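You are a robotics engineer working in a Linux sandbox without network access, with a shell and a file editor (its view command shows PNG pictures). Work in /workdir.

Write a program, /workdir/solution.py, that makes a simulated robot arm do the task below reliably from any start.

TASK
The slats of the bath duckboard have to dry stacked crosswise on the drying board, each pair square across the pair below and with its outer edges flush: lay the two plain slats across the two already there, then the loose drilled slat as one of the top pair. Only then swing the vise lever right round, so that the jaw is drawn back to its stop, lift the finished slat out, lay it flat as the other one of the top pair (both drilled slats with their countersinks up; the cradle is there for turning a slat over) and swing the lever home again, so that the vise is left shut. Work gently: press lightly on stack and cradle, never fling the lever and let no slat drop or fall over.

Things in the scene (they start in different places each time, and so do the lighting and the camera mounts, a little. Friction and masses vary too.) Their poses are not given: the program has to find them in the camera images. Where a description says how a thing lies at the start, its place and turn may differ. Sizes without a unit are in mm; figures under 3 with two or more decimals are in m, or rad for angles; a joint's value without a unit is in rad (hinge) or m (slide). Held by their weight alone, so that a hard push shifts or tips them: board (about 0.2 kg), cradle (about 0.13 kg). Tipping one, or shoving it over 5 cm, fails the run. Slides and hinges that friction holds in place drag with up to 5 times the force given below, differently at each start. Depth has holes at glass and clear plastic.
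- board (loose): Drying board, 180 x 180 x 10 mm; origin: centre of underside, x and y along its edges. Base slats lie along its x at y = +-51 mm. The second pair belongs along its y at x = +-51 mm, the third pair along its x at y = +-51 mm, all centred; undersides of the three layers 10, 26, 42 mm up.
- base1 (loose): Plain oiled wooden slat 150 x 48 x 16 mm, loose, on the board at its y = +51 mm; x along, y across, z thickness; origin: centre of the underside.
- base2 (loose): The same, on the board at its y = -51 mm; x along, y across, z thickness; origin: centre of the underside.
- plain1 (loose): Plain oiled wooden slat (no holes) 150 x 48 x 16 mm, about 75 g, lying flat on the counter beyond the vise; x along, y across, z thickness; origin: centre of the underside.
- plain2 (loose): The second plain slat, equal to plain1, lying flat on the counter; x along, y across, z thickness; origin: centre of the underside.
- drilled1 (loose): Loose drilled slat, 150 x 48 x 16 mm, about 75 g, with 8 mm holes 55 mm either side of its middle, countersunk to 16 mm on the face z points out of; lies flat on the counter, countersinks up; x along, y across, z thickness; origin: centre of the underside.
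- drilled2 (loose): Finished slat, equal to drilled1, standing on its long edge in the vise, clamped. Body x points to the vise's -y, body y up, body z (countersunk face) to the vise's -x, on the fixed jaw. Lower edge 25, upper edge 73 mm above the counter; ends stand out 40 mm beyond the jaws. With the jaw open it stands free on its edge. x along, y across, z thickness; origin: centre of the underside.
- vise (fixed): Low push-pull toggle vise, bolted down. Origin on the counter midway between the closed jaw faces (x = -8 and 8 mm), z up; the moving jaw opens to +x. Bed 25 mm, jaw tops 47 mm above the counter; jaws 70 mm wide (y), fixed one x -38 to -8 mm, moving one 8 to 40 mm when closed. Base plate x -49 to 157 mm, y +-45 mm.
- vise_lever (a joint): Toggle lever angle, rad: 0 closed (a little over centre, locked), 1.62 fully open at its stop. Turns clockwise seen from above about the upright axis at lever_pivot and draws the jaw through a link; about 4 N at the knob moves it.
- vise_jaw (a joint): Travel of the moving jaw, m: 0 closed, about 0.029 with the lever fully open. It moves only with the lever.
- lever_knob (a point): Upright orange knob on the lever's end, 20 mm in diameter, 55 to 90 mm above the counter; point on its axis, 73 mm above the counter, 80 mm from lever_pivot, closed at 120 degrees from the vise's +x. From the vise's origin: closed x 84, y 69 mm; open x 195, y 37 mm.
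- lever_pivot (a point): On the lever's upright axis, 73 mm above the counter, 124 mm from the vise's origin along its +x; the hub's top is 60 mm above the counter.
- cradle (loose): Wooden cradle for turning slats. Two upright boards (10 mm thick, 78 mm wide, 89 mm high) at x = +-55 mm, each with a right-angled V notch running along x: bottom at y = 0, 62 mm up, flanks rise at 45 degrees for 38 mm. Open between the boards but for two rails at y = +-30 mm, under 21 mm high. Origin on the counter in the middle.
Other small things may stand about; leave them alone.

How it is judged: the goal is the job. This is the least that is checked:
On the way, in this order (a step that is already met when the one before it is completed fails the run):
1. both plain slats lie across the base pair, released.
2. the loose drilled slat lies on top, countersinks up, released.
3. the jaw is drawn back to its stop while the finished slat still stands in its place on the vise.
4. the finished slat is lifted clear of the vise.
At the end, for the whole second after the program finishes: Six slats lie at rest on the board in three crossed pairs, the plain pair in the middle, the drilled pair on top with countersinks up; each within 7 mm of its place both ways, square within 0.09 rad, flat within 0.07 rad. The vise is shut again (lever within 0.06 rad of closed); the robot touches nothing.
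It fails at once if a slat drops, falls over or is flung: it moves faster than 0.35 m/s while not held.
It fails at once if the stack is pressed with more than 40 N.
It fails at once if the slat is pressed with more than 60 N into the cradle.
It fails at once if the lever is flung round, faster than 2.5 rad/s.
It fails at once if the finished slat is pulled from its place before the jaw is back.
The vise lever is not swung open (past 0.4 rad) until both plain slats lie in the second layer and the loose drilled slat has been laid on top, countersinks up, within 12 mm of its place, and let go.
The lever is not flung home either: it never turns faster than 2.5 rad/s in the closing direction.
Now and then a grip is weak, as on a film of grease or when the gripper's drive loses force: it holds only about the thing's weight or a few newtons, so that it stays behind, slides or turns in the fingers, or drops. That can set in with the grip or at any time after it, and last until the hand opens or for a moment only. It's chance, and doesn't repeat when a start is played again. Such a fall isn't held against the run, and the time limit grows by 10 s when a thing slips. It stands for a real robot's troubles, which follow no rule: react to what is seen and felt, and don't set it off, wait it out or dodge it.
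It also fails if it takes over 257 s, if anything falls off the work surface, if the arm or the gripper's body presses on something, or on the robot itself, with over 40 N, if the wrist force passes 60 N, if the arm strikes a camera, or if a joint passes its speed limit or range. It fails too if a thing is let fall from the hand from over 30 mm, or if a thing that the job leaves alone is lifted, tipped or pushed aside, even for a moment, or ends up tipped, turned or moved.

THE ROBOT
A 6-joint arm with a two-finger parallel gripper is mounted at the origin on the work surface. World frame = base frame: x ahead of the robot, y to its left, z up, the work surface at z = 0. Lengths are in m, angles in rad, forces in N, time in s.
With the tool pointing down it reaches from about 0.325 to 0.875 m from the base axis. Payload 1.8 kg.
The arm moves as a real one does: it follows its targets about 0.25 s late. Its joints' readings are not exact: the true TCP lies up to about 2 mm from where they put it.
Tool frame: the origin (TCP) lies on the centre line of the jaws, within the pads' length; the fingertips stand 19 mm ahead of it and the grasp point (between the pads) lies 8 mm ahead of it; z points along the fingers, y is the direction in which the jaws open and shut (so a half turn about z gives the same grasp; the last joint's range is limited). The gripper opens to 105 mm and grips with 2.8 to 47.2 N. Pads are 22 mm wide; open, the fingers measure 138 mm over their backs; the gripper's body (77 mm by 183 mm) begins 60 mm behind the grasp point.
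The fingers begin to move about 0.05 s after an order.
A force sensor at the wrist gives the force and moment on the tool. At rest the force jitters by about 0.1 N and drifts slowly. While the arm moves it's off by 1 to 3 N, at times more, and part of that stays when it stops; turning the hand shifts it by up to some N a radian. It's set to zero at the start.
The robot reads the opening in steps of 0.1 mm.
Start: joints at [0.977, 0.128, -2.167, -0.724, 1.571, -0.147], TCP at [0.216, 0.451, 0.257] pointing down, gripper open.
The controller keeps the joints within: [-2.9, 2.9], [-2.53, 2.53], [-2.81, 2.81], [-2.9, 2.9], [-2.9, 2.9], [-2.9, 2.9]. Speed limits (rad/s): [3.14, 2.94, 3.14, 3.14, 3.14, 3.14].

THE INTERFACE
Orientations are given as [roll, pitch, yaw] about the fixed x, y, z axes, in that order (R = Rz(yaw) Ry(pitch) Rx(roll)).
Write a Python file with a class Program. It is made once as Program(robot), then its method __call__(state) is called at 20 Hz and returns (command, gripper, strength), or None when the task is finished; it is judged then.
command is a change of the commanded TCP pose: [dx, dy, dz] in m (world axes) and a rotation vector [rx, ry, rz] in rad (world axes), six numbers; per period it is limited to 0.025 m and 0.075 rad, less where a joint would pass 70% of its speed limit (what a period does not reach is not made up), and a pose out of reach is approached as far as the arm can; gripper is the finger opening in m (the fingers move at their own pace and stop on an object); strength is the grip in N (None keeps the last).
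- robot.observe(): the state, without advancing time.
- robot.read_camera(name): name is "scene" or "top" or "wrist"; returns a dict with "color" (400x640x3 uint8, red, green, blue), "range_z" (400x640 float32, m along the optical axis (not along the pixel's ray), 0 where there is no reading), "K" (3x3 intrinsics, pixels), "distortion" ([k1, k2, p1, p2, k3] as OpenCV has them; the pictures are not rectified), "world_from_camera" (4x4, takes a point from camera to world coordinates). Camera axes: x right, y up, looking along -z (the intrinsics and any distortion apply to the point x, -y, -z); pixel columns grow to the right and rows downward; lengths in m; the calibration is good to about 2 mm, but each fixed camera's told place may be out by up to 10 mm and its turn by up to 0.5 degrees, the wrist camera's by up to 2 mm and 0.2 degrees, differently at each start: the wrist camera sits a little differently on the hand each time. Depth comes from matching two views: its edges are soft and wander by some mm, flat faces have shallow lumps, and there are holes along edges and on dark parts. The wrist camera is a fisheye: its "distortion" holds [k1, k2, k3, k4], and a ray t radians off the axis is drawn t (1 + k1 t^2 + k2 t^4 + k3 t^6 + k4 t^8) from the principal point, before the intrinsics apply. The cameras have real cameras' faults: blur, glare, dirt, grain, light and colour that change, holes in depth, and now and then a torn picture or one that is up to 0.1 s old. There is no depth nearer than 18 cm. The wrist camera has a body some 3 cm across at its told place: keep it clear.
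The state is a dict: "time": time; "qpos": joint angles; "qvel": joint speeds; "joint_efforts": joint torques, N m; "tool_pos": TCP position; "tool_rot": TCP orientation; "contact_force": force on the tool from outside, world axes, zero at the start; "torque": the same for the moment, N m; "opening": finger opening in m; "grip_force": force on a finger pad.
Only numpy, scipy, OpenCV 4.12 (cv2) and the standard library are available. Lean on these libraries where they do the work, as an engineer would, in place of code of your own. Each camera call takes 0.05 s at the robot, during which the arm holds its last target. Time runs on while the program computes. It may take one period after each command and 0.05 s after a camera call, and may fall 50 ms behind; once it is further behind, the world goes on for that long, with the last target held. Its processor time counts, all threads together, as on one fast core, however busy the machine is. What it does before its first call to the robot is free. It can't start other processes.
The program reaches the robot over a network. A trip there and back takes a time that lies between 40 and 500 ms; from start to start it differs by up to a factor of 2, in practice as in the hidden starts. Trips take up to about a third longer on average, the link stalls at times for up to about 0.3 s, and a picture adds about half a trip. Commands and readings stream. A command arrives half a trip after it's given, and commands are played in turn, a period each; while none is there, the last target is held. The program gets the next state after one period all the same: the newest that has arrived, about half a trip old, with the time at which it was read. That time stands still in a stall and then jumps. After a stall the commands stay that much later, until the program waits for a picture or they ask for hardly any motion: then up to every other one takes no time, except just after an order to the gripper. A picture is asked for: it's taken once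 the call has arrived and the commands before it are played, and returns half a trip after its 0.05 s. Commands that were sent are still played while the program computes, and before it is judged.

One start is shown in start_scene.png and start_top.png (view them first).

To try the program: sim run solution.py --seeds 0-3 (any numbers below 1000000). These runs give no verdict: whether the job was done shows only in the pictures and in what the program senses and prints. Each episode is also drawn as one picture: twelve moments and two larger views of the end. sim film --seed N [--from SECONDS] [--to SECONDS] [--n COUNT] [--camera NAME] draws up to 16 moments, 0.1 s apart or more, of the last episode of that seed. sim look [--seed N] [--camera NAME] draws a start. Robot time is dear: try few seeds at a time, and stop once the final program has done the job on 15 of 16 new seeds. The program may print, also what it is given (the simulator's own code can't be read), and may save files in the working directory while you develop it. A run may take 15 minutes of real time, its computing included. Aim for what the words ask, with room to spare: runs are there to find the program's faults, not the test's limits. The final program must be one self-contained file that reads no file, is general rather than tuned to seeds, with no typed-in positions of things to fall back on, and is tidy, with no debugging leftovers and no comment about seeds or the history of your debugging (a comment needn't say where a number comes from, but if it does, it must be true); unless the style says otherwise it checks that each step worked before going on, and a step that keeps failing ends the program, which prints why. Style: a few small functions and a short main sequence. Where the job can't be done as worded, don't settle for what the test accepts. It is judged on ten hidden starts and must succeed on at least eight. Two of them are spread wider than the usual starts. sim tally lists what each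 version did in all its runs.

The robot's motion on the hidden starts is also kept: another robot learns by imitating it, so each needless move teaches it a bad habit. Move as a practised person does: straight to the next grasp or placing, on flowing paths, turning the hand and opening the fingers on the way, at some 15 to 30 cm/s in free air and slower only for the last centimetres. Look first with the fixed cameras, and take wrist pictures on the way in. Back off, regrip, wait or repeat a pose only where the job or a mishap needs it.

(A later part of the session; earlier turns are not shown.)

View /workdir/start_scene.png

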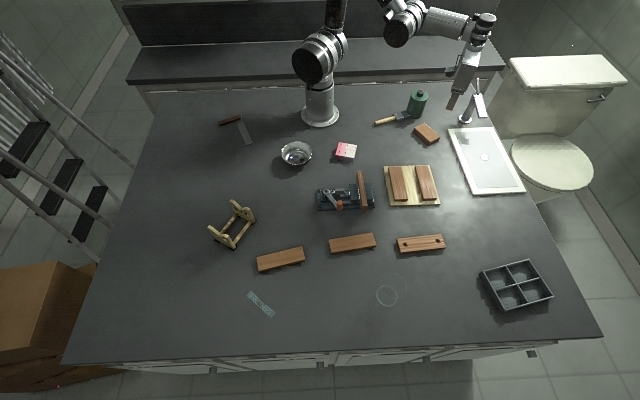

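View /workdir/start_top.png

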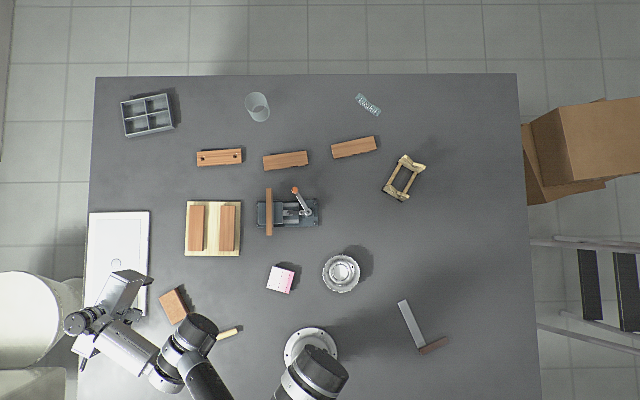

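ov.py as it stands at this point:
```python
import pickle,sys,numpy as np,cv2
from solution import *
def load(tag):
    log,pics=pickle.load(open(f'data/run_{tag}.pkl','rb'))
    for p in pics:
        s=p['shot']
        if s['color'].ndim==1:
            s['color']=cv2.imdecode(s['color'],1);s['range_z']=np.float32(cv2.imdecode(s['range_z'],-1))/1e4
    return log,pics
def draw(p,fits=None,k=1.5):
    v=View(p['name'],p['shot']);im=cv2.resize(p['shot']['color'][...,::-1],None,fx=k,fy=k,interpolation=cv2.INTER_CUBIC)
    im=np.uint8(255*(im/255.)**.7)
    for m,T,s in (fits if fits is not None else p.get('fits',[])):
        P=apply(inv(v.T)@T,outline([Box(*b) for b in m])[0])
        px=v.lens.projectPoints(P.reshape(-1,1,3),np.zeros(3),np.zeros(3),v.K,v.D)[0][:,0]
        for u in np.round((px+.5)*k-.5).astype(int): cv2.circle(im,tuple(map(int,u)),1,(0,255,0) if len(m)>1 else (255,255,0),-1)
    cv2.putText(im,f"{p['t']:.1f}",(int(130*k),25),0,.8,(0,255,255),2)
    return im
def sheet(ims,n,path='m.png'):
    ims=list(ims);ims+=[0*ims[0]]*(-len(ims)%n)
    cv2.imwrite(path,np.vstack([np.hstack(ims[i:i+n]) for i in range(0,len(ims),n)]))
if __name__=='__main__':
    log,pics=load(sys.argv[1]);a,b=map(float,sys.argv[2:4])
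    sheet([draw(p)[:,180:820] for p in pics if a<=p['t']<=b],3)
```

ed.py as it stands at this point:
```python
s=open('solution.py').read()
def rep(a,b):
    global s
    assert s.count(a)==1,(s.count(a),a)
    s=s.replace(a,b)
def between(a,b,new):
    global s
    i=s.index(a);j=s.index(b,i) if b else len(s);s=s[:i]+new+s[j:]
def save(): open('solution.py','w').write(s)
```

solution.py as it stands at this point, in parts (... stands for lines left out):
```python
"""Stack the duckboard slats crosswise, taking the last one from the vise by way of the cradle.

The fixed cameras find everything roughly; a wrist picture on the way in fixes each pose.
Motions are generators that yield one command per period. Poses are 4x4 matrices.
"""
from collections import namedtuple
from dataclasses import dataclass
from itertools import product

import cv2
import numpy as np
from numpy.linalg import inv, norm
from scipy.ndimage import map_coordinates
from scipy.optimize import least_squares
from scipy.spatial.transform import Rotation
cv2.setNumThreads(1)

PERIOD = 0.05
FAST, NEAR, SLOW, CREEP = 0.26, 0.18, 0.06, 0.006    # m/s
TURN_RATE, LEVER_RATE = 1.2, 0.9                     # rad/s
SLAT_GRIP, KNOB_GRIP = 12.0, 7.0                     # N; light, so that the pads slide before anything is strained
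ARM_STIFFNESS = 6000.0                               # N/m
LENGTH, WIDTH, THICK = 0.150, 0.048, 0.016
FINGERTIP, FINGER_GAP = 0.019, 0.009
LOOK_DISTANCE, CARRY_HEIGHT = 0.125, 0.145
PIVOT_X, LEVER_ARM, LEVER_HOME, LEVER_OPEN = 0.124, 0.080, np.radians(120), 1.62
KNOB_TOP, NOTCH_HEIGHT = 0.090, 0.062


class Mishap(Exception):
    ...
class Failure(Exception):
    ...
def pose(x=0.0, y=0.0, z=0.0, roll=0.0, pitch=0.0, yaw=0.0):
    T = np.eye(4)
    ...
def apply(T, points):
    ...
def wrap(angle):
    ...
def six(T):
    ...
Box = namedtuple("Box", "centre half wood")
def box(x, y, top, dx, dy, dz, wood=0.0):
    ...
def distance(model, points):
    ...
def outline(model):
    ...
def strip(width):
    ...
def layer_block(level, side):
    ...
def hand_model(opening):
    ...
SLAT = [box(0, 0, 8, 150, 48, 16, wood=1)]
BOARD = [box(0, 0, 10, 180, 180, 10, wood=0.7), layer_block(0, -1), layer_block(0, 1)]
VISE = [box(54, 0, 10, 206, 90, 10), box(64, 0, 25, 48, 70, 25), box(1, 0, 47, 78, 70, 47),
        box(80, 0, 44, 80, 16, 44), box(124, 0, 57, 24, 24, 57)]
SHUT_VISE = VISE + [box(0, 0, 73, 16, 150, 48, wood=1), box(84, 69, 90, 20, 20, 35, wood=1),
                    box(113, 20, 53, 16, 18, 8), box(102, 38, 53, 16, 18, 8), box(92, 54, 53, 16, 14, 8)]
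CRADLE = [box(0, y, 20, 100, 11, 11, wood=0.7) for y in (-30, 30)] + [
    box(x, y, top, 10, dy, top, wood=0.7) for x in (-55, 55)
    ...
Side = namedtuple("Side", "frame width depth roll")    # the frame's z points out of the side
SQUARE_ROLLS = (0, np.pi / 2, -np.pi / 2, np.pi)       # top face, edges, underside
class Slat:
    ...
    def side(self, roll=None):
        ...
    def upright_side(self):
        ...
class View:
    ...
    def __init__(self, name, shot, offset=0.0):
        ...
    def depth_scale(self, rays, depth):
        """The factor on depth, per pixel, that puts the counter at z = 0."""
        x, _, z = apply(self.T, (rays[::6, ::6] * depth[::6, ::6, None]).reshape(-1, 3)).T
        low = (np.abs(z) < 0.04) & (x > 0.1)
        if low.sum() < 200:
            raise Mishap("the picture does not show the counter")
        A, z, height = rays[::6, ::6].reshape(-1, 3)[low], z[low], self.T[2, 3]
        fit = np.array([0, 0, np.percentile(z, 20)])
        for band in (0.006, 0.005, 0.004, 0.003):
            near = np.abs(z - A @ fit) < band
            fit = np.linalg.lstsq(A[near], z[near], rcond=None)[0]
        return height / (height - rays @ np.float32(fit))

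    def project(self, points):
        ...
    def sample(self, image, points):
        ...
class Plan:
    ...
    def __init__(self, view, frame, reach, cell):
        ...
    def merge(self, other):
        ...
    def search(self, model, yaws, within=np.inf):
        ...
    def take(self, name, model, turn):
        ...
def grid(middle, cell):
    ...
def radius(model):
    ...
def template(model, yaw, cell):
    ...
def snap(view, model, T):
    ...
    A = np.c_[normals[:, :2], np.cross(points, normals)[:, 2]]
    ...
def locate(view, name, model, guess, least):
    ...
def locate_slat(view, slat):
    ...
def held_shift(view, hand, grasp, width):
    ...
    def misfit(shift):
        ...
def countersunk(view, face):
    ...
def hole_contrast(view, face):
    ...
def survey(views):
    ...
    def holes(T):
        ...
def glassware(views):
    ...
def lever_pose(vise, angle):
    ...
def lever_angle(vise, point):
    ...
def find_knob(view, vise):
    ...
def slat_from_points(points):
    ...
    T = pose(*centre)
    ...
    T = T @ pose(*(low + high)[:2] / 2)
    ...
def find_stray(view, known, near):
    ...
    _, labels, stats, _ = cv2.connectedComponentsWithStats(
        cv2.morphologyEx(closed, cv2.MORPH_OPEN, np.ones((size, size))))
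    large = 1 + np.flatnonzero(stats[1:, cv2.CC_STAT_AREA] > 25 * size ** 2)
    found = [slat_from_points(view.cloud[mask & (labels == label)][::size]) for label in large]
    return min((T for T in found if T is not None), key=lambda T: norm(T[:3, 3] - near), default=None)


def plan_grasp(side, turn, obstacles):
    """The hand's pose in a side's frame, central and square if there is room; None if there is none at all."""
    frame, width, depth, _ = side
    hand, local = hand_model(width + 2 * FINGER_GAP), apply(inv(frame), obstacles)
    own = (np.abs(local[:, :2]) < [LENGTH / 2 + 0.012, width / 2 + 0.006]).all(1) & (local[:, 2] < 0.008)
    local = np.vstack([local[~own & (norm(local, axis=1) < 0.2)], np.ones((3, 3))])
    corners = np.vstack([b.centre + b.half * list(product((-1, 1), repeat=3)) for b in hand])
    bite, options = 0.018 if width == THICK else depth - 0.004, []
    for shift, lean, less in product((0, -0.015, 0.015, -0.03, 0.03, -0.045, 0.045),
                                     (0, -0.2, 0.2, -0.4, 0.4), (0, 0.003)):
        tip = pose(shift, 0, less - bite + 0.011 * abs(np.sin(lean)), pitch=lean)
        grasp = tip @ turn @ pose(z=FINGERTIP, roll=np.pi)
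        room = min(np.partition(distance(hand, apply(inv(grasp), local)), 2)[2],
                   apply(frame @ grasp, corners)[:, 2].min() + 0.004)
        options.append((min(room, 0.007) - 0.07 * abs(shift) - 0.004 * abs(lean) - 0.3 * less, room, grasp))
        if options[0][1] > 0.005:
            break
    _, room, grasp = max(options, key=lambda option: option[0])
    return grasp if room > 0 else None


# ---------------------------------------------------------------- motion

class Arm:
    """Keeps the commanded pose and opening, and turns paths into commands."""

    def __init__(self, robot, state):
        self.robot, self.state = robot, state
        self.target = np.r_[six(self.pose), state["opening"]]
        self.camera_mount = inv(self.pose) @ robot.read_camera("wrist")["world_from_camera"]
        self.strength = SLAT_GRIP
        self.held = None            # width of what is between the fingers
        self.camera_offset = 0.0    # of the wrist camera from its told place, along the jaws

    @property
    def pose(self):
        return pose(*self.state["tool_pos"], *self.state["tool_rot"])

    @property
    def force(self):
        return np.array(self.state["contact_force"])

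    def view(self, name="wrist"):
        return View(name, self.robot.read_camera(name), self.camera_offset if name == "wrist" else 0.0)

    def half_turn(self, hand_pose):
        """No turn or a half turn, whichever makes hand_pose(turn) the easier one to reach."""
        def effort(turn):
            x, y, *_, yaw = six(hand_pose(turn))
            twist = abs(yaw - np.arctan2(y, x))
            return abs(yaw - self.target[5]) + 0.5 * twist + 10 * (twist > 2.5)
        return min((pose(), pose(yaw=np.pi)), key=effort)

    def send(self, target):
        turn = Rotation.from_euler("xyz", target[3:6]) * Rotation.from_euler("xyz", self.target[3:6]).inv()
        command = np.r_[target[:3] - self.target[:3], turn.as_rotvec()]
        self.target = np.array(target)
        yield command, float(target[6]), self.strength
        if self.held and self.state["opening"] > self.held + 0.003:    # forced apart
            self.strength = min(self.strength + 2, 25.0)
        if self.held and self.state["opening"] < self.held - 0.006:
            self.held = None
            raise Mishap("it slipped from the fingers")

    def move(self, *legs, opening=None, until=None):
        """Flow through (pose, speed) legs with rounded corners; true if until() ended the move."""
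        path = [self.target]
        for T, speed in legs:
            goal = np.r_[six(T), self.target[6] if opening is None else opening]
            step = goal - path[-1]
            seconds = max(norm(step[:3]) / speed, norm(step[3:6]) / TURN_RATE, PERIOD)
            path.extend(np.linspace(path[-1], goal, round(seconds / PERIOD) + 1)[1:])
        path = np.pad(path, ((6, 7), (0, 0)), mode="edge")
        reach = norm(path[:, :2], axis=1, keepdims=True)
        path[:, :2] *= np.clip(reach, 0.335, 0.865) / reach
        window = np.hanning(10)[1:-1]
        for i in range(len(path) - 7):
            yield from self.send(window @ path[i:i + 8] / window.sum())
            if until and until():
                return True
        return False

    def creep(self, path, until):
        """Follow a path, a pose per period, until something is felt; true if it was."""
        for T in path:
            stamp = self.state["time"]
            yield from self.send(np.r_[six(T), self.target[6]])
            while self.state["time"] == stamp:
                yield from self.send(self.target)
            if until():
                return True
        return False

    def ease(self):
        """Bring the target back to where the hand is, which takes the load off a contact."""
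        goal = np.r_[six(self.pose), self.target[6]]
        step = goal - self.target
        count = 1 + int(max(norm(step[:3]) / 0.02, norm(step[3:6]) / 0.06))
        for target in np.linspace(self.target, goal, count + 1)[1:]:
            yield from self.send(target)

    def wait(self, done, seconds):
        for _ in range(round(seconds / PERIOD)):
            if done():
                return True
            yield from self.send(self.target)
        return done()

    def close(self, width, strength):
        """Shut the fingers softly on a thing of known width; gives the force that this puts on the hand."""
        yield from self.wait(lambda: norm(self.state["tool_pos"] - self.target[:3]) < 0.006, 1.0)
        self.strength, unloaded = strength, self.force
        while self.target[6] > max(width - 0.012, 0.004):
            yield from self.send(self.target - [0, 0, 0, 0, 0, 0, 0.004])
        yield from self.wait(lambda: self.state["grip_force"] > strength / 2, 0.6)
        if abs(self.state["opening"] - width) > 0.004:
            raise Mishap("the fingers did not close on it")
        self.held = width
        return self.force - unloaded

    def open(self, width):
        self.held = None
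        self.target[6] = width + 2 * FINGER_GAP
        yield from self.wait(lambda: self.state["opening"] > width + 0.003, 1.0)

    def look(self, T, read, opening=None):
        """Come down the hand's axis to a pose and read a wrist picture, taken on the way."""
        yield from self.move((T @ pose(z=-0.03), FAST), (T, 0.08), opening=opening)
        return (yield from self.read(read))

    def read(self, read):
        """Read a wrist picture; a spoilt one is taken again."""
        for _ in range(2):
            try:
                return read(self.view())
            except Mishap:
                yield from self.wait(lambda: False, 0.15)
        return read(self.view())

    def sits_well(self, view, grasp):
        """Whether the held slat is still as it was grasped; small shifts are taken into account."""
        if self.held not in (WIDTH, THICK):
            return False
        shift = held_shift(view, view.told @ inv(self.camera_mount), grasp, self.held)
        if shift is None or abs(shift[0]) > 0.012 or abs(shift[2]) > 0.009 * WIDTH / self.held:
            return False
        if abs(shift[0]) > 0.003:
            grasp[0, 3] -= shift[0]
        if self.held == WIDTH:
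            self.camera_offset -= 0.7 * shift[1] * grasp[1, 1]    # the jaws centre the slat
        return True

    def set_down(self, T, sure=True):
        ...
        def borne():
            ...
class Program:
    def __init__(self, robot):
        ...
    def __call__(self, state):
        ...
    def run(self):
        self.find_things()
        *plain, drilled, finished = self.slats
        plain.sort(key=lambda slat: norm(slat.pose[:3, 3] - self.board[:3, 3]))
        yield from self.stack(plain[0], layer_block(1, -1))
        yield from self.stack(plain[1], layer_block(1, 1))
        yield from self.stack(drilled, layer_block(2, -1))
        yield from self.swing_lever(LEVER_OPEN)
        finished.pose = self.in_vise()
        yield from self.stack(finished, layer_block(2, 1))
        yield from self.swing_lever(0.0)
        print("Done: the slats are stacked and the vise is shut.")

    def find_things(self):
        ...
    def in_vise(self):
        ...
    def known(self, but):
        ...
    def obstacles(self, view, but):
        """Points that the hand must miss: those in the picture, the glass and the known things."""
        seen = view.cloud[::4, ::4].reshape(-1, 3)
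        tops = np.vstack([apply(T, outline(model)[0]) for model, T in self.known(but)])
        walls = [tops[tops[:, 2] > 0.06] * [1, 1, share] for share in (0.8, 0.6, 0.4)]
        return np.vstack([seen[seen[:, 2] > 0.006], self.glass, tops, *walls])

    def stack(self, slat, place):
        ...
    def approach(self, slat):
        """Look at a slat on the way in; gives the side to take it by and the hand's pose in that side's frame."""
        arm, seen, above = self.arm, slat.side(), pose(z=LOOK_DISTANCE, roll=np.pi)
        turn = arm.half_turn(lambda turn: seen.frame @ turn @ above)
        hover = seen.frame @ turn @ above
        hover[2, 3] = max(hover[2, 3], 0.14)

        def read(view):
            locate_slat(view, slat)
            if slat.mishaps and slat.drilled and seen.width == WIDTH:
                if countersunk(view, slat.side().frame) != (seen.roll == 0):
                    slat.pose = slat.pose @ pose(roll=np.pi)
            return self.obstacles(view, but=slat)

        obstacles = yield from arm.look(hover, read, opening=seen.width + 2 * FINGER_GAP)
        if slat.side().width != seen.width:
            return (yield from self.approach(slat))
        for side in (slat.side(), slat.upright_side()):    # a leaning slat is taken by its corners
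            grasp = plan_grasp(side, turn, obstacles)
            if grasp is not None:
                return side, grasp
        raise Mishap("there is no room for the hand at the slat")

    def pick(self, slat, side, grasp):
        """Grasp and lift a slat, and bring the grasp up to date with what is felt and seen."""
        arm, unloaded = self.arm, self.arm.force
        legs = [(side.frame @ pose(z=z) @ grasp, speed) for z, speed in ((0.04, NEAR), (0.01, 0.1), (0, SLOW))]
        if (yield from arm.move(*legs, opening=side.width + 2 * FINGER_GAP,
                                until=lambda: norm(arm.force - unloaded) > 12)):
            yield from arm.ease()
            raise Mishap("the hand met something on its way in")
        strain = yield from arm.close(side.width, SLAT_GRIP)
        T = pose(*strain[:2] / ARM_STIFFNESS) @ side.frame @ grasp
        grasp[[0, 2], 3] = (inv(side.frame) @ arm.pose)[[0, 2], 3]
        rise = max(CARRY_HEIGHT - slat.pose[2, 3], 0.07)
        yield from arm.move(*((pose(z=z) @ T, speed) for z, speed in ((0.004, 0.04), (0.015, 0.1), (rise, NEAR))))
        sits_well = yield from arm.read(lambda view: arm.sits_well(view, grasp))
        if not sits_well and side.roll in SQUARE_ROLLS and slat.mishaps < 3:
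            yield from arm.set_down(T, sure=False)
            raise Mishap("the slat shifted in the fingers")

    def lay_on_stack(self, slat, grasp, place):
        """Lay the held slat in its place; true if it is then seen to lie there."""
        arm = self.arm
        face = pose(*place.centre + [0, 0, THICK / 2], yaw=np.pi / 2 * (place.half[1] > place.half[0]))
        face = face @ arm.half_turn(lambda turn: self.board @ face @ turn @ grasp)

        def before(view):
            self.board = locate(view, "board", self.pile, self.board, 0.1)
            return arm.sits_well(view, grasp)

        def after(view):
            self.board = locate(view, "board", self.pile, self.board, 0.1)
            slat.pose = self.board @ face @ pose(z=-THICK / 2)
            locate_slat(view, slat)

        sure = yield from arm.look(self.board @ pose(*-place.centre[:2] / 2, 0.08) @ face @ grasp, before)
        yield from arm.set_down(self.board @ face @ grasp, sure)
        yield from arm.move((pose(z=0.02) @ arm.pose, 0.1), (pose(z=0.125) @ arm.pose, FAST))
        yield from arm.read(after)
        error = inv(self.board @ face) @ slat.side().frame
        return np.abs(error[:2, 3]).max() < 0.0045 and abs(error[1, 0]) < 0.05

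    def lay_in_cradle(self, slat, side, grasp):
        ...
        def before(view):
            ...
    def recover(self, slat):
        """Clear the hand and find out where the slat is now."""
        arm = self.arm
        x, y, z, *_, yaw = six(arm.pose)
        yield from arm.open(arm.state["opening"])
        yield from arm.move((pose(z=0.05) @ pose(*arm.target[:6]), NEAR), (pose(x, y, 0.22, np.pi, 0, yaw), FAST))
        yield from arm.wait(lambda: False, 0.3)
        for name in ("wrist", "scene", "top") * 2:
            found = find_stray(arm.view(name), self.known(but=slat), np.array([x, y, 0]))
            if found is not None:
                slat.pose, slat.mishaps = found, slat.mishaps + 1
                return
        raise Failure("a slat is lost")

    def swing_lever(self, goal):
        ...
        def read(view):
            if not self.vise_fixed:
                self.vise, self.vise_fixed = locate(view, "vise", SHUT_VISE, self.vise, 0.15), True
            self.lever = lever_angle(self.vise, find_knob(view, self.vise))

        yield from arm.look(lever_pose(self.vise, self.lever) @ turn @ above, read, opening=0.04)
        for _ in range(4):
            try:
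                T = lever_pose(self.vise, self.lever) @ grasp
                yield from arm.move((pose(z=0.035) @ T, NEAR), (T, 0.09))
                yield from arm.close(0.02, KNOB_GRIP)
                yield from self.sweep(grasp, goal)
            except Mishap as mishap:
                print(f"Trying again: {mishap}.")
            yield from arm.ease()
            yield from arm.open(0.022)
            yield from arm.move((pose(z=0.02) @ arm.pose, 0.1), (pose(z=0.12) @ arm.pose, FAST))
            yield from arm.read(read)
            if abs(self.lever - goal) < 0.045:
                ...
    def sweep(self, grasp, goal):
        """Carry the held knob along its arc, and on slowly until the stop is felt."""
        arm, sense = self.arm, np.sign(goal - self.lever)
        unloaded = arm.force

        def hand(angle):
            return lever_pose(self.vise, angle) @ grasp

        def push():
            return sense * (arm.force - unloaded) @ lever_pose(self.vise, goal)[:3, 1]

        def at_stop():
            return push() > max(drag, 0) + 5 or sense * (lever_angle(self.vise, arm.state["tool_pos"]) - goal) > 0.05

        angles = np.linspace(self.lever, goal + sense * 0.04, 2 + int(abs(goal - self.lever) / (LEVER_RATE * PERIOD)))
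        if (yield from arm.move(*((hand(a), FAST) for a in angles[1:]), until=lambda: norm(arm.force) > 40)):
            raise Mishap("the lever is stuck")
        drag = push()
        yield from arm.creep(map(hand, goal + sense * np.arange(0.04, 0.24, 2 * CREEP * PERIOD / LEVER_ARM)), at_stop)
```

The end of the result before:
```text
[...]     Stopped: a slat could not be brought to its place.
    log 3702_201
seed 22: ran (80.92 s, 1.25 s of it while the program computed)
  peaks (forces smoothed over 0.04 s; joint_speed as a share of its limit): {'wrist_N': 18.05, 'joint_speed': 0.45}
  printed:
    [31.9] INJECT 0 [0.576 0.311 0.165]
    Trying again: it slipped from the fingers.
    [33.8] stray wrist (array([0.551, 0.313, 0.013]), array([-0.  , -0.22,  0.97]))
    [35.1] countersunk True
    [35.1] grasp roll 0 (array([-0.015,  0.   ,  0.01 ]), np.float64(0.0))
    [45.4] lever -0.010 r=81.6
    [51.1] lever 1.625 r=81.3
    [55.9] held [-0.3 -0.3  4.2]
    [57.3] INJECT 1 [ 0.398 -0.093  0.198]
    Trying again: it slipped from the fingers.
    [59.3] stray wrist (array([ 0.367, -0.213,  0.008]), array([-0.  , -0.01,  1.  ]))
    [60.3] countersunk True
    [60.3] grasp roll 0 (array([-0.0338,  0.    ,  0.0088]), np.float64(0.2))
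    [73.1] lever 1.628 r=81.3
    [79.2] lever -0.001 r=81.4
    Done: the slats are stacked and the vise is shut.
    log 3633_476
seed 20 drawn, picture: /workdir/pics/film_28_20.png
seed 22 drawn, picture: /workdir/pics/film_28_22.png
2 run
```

```bash
cd /workdir; python3 - <<'E'
from ov import *
log,pics=load('3702_201');a=[draw(p,k=1) for p in pics if round(p['t'],1) in (15.2,34.4,35.7)]
log,pics=load('3633_476');a+=[draw(p,k=1) for p in pics if round(p['t'],1) in (35.1,60.3)]+[draw(pics[-3],k=1)]
sheet(a,3)
t=np.array([l[0]['time'] for l in log]);P=np.array([l[0]['tool_pos'] for l in log]);F=np.array([norm(l[0]['contact_force']) for l in log])
k=np.r_[True,np.diff(t)>0];t,P,F=t[k],P[k],F[k];v=norm(np.gradient(P,t,axis=0),axis=1)
im=np.full((700,1900,3),255,np.uint8)
for r,(a,b) in enumerate(((0,40),(40,80))):
  for y,s,c in ((v,1000,(0,0,255)),(P[:,2],1000,(255,0,0)),(F,10,(0,150,0))):
    cv2.polylines(im,[np.int32(np.c_[(t-a)*47,340+350*r-y*s][(t>=a)&(t<b)])],False,c,1)
  for x in range(a,b): cv2.putText(im,str(x),((x-a)*47,350+350*r),0,.35,0)
cv2.imwrite('m2.png',im)
E
```

View /workdir/m.png

View /workdir/m2.png

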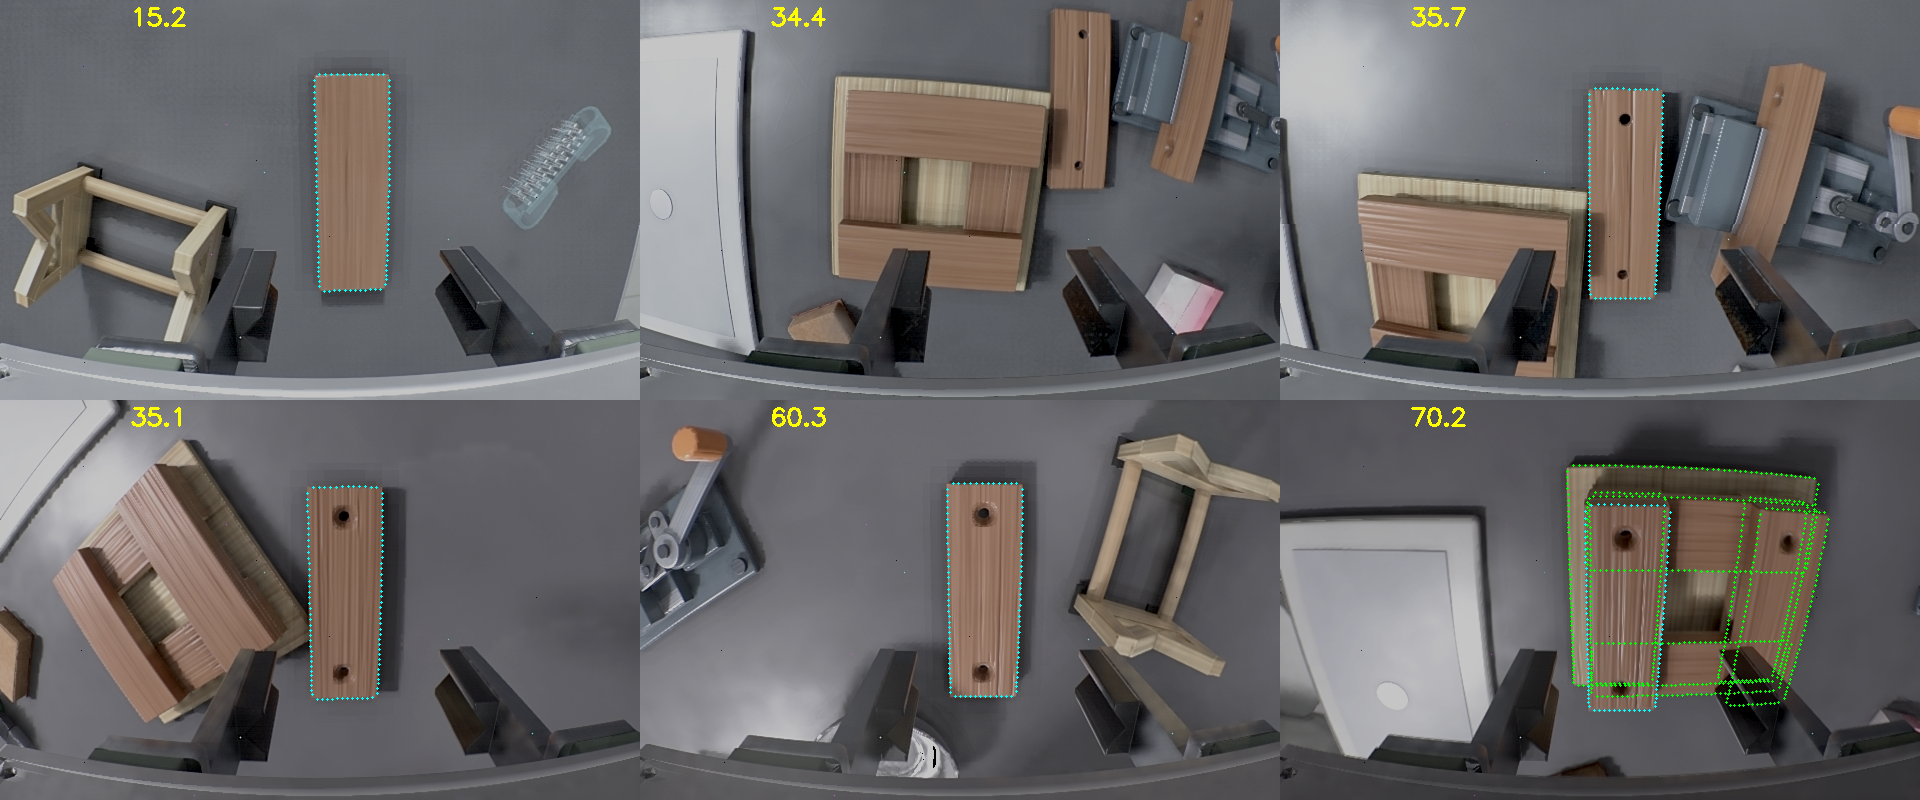

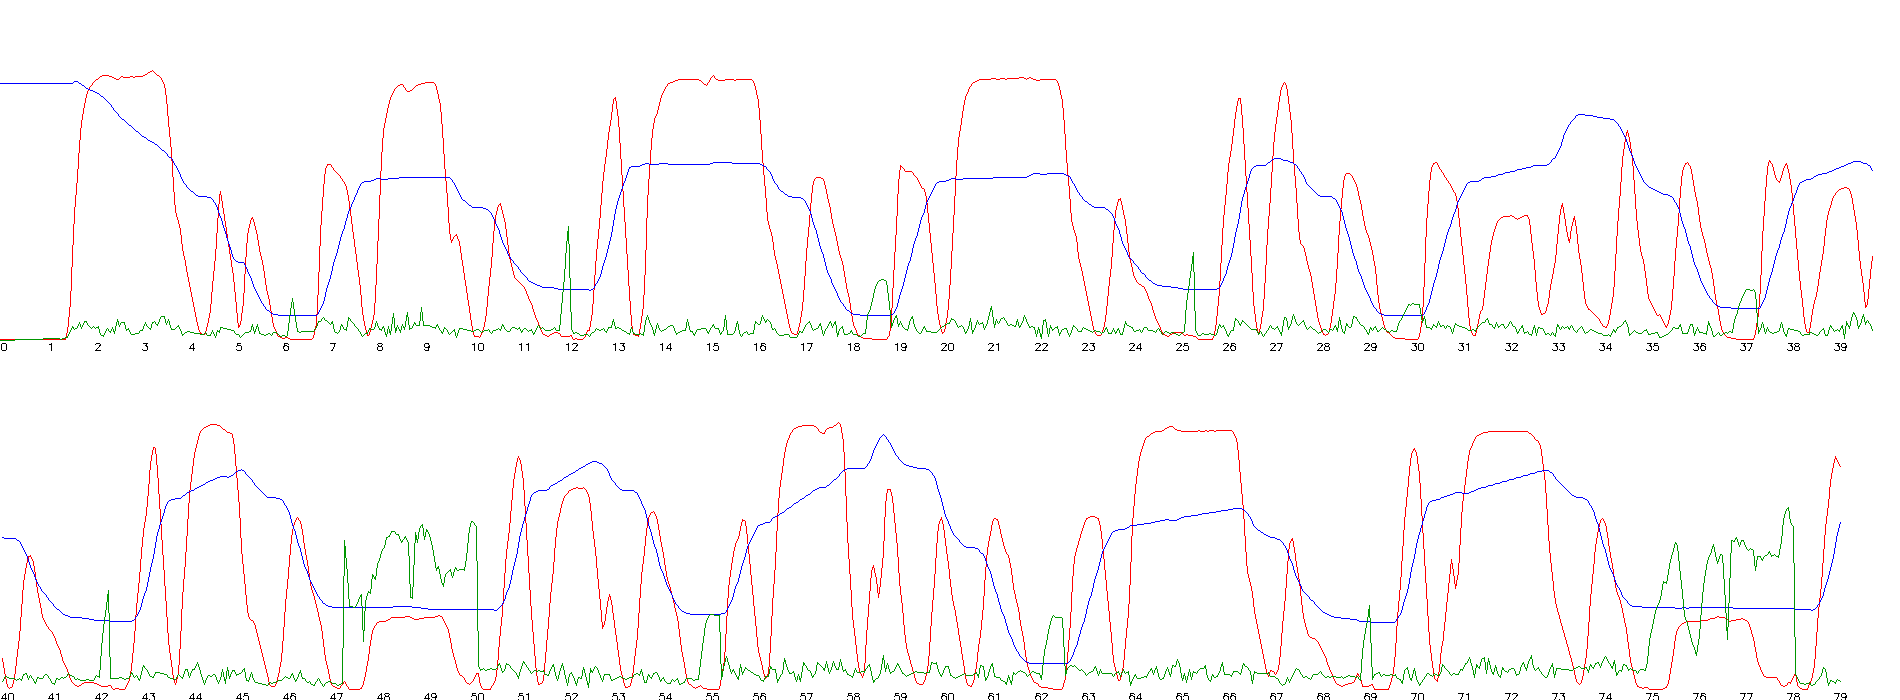

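```bash
cd /workdir; python3 - <<'E'
from ed import *
rep("from collections import namedtuple","from collections import deque, namedtuple")
rep('''        return height / (height''','''        if self.close and abs(fit[2]) > 0.02 * height:
            raise Mishap("the picture is out of date")
        return height / (height''')
between("def plan_grasp(","# ---------------------------------------------------------------- motion",'''def room_for(model, T, obstacles):
    """The gap between a model and the obstacles, ignoring a stray point or two."""
    return np.partition(distance(model, apply(inv(T), obstacles)), 2)[2]


def plan_grasp(side, turn, obstacles):
    """The hand's pose in a side's frame, central and square if there is room; None if there is none at all."""
    hand = hand_model(side.width + 2 * FINGER_GAP)
    corners = np.vstack([b.centre + b.half * list(product((-1, 1), repeat=3)) for b in hand])
    bite, options = 0.018 if side.width == THICK else side.depth - 0.004, []
    for shift, lean, less in product((0, -0.015, 0.015, -0.03, 0.03, -0.045, 0.045),
                                     (0, -0.2, 0.2, -0.4, 0.4), (0, 0.003)):
        tip = pose(shift, 0, less - bite + 0.011 * abs(np.sin(lean)), pitch=lean)
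        grasp = tip @ turn @ pose(z=FINGERTIP, roll=np.pi)
        T = side.frame @ grasp
        room = min(room_for(hand, T, obstacles), apply(T, corners)[:, 2].min() + 0.004)
        options.append((min(room, 0.007) - 0.07 * abs(shift) - 0.004 * abs(lean) - 0.5 * less, room, grasp))
        if options[0][1] > 0.005:
            break
    _, room, grasp = max(options, key=lambda option: option[0])
    return grasp if room > 0 else None


def plan_push(slat, obstacles):
    """Hand poses between which shut fingers push a wedged slat lengthwise to where it can be grasped."""
    heading = np.arctan2(slat.pose[1, 0], slat.pose[0, 0])
    for way, end in product((0.05, 0.09), (0, np.pi)):
        line = pose(*slat.pose[:3, 3], yaw=heading + end)
        moved = Slat(pose(*way * line[:3, 0]) @ slat.pose, slat.drilled)
        hands = [line @ pose(x, 0, FINGERTIP - 0.003, roll=np.pi, yaw=np.pi / 2)
                 for x in np.linspace(-0.105, way - 0.092, 4)]
        if (all(room_for(hand_model(0), T, obstacles) > 0.001 for T in hands)
                and room_for(SLAT, moved.pose, obstacles) > -0.004
                and plan_grasp(moved.upright_side(), pose(), obstacles) is not None):
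            return hands[0], hands[-1]
    raise Failure("a slat lies where the hand has no room to take it")


''')
between("class Arm:","    @property\n    def pose",'''class Arm:
    """Turns paths into commands. A target is a hand's six() and the opening; recent targets are
    averaged, which rounds the corners within and between moves."""
    WINDOW = np.hanning(10)[1:-1] / np.hanning(10).sum()

    def __init__(self, robot, state):
        self.robot, self.state = robot, state
        self.sent = six(self.pose)
        self.target = np.r_[self.sent, state["opening"]]
        self.recent = deque([self.sent] * len(self.WINDOW), maxlen=len(self.WINDOW))
        self.strength = SLAT_GRIP
        self.held = None            # width of what is between the fingers
        self.camera_mount = inv(self.pose) @ robot.read_camera("wrist")["world_from_camera"]
        self.camera_offset = 0.0    # of the wrist camera from its told place, along the jaws

''')
between("    def send(self","    def creep(",'''    def send(self, target):
        """One period towards a target, keeping watch on the grip."""
        self.target = np.array(target)
        self.recent.append(self.target[:6].copy())
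        step = self.WINDOW @ self.recent - self.sent
        step /= max(1, norm(step[:3]) / 0.024, norm(step[3:]) / 0.07)
        turn = Rotation.from_euler("xyz", (self.sent + step)[3:]) * Rotation.from_euler("xyz", self.sent[3:]).inv()
        self.sent = self.sent + step
        yield np.r_[step[:3], turn.as_rotvec()], float(target[6]), self.strength
        if self.held and self.state["opening"] > self.held + 0.003:    # forced apart
            self.strength = min(self.strength + 2, 25.0)
        if self.held and self.state["opening"] < self.held - 0.006:
            self.held = None
            raise Mishap("it slipped from the fingers")

    def move(self, *legs, opening=None, until=None):
        """Go through (pose, speed) legs; true if until() ended the move."""
        for T, speed in legs:
            goal = np.r_[six(T), self.target[6] if opening is None else opening]
            step = goal - self.target
            seconds = max(norm(step[:3]) / speed, norm(step[3:6]) / TURN_RATE, PERIOD)
            for target in np.linspace(self.target, goal, round(seconds / PERIOD) + 1)[1:]:
                target[:2] *= np.clip(norm(target[:2]), *REACH) / norm(target[:2])
                yield from self.send(target)
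                if until and until():
                    return True
        return False

''')
rep("LENGTH, WIDTH, THICK =","REACH = 0.335, 0.865                                 # m from the base axis\nLENGTH, WIDTH, THICK =")
between("    def ease(self","    def close(",'''    def ease(self):
        """Bring the target straight back to where the hand is, which takes the load off a contact."""
        self.recent.extend([six(self.pose)] * len(self.WINDOW))
        yield from self.send(np.r_[six(self.pose), self.target[6]])

    def wait(self, seconds, until=None):
        for _ in range(round(seconds / PERIOD)):
            if until and until():
                return
            yield from self.send(self.target)

''')
rep('self.wait(lambda: norm(self.state["tool_pos"] - self.target[:3]) < 0.006, 1.0)','self.wait(1.3, until=lambda: norm(self.state["tool_pos"] - self.target[:3]) < 0.006)')
rep('self.wait(lambda: self.state["grip_force"] > strength / 2, 0.6)','self.wait(0.6, until=lambda: self.state["grip_force"] > strength / 2)')
rep('self.wait(lambda: self.state["opening"] > width + 0.003, 1.0)','self.wait(1.0, until=lambda: self.state["opening"] > min(width + 0.003, 0.1))')
rep("self.target[6] = width + 2 * FINGER_GAP","self.target[6] = min(width + 2 * FINGER_GAP, 0.105)")
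rep("self.wait(lambda: False, 0.15)","self.wait(0.25)")
rep("arm.wait(lambda: False, 0.3)","arm.wait(0.7)")
rep('''(T, 0.08), opening=opening)
        return (yield from self.read(read))
''','''(T @ pose(z=0.02), 0.08), opening=opening)
        return (yield from self.read(read))

    def look_back(self, read):
        """Rise from what was let go and read a wrist picture, taken on the way."""
        T = self.pose
        yield from self.move(*((pose(z=z) @ T, speed) for z, speed in ((0.015, 0.12), (0.105, FAST), (0.135, 0.08))))
        return (yield from self.read(read))
''')
rep('''        shift = held_shift(view, view.told''','''        grasp[1, 3] = 0
        shift = held_shift(view, view.told''')
rep('''        if self.held == WIDTH:
            self.camera_offset -= 0.7 * shift[1] * grasp[1, 1]    # the jaws centre the slat
''','''        if self.held == WIDTH:    # the jaws centre the slat, so a sideways shift is the camera's
            grasp[1, 3] = -shift[1]
            self.camera_offset -= 0.7 * shift[1] * grasp[1, 1]
''')
rep('''        yield from arm.move((pose(z=0.02) @ arm.pose, 0.1), (pose(z=0.125) @ arm.pose, FAST))
        yield from arm.read(after)
''','''        yield from arm.look_back(after)
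''')
rep('''            yield from arm.move((pose(z=0.02) @ arm.pose, 0.1), (pose(z=0.12) @ arm.pose, FAST))
            yield from arm.read(read)
''','''            yield from arm.look_back(read)
''')
rep('''        print("Done:''','''        yield from self.arm.wait(0.35)
        print("Done:''')
rep('''        return np.vstack([seen[seen[:, 2] > 0.006], self.glass, tops, *walls])
''','''        points, side = np.vstack([seen[seen[:, 2] > 0.006], self.glass, tops, *walls]), but.side()
        x, y, z = apply(inv(side.frame), points).T
        own = (np.abs(x) < LENGTH / 2 + 0.012) & (np.abs(y) < side.width / 2 + 0.006) & (z < 0.008)
        return np.vstack([points[~own & (np.hypot(x, y) < 0.22)], np.ones((3, 3))])
''')
rep('''        raise Mishap("there is no room for the hand at the slat")
''','''        yield from self.push(*plan_push(slat, obstacles))
        raise Mishap("the slat was wedged in and had to be pushed free")

    def push(self, start, end):
        arm, unloaded = self.arm, self.arm.force
        turn = arm.half_turn(lambda turn: start @ turn)
        yield from arm.move((pose(z=0.13) @ start @ turn, FAST), opening=0.0)
        yield from arm.move((pose(z=0.04) @ start @ turn, 0.1), (start @ turn, 0.04), (end @ turn, 0.04),
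                            until=lambda: norm(arm.force - unloaded) > 10)
        yield from arm.wait(0.6, until=lambda: norm(arm.force - unloaded) > 10)
        yield from arm.ease()
        yield from arm.move((pose(*0.005 * np.sign(start - end)[:3, 3]) @ arm.pose, 0.03))
''')
rep('''        yield from arm.open(arm.state["opening"])
        yield from arm.move((pose(z=0.05) @ pose(*arm.target[:6]), NEAR), (pose(x, y, 0.22, np.pi, 0, yaw), FAST))
''','''        if arm.target[6] > 0:
            yield from arm.open(arm.state["opening"])
        yield from arm.move((pose(z=0.05) @ pose(*arm.target[:6]), NEAR), (pose(x, y, 0.22, np.pi, 0, yaw), FAST))
''')
rep("x, y, z, *_, yaw = six(arm.pose)","x, y, *_, yaw = arm.target[:6]")
between("        sits_well = yield from","    def lay_on_stack",'''        if abs(grasp[0, 3]) > 0.01 and side.roll in SQUARE_ROLLS and slat.mishaps < 3:
            yield from arm.wait(0.3)    # held off centre, it may have swung down
            if not (yield from arm.read(lambda view: arm.sits_well(view, grasp))):
                yield from arm.set_down(T, sure=False)
                raise Mishap("the slat shifted in the fingers")

''')
rep('''            raise Mishap("the lever is stuck")
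        drag = push()
''','''            raise Mishap("the lever is stuck")
        drag = push()
''')
rep("(pose(z=z) @ T, speed) for z, speed in ((0.004, 0.04), (0.015, 0.1), (rise, NEAR))","(pose(z=z) @ T, speed) for z, speed in ((0.004, 0.04), (0.015, 0.1), (rise, NEAR))")
save()
E
cat solution.py hooks.py inj.py > dev.py; cat >> dev.py <<'E'
VERBOSE=True
DROPS=[lambda p,x:len(p.pile)==5 and _b(p,x)<.17 and x[2]>.14]
E
sim run dev.py --seeds 20
```

```text
seed 20: ran (102.46 s, 0.97 s of it while the program computed)
  peaks (forces smoothed over 0.04 s; joint_speed as a share of its limit): {'wrist_N': 37.03, 'joint_speed': 0.48}
  printed:
    [3.2] slat share 0.99 d=(5.9,1.6,0.010)
    [7.5] board share 0.49 d=(-3.1,7.9,0.011)
    [7.5] held [ 0.1  0.5 -1. ]
    [10.4] board share 0.56 d=(0.3,0.3,-0.001)
    [10.4] slat share 0.98 d=(-0.5,0.2,-0.002)
    [13.9] slat share 1.00 d=(10.1,-4.7,0.023)
    [13.9] grasp roll 0 (array([0.0074, 0.    , 0.0098]), np.float64(-0.39))
    [19.8] board share 0.35 d=(-0.4,-0.1,-0.002)
    [19.8] held [-0.5 -0.2 -1.9]
    [22.8] board share 0.42 d=(-0.6,0.2,-0.003)
    [22.8] slat share 1.00 d=(1.4,-1.6,0.005)
    [25.2] slat share 1.00 d=(4.9,1.7,0.094)
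    [29.5] INJECT 0 [0.455 0.241 0.174]
    Trying again: it slipped from the fingers.
    [31.3] stray wrist (array([0.42 , 0.233, 0.013]), array([0.  , 0.24, 0.97]))
    [32.4] slat share 0.90 d=(-3.2,0.9,-0.012)
    [32.4] countersunk False
    [32.4] grasp roll 3.14 (array([-0.0488,  0.    ,  0.0118]), np.float64(0.2))
    [35.4] held [-0.4  0.4 -0.6]
    [38.6] cradle share 0.67 d=(3.6,-12.4,0.071)
    [38.6] held [ 0.8  0.7 -2.3]
    [43.3] slat share 0.74 d=(-2.5,-1.0,0.010)
    [46.8] cradle share 0.53 d=(-2.1,0.3,0.005)
    [46.8] held [-1.1 -1.1  1.5]
    [51.3] slat share 0.79 d=(-0.1,-3.5,0.000)
    [51.3] countersunk True
    [56.6] board share 0.25 d=(1.6,0.7,-0.006)
    [56.6] held [-2.  -1.2 -0.2]
    [59.7] board share 0.35 d=(0.4,-0.6,0.005)
    [59.7] slat share 1.00 d=(-1.9,-0.4,-0.010)
    [61.6] vise share 0.49 d=(-2.5,0.5,0.053)
    [61.6] lever 0.005 r=81.8
    [67.1] lever 1.612 r=82.8
    [68.8] slat share 0.96 d=(-1.6,-0.0,0.004)
    [73.4] cradle share 0.55 d=(-1.4,-2.8,-0.003)
    [73.4] held [-0.6 -0.3  3.9]
    [78.3] slat share 0.84 d=(-0.8,-1.5,0.016)
    Trying again: it slipped from the fingers.
    [82.4] stray wrist (array([ 0.531, -0.273,  0.085]), array([-0.  ,  0.7 ,  0.71]))
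    [83.8] slat share 0.89 d=(0.8,-1.9,0.009)
    [83.8] countersunk True
    [89.2] board share 0.18 d=(-0.3,-0.3,0.006)
    [89.2] held [-1.  -0.2  1.4]
    [92.1] board share 0.29 d=(-0.0,-0.1,0.003)
    [92.1] slat share 0.93 d=(-1.5,-1.3,-0.002)
    [94.6] lever 1.612 r=82.0
    [100.4] lever 0.001 r=82.2
    Done: the slats are stacked and the vise is shut.
    log 3702_201
seed 20 drawn, picture: /workdir/pics/film_29_20.png
1 run
```

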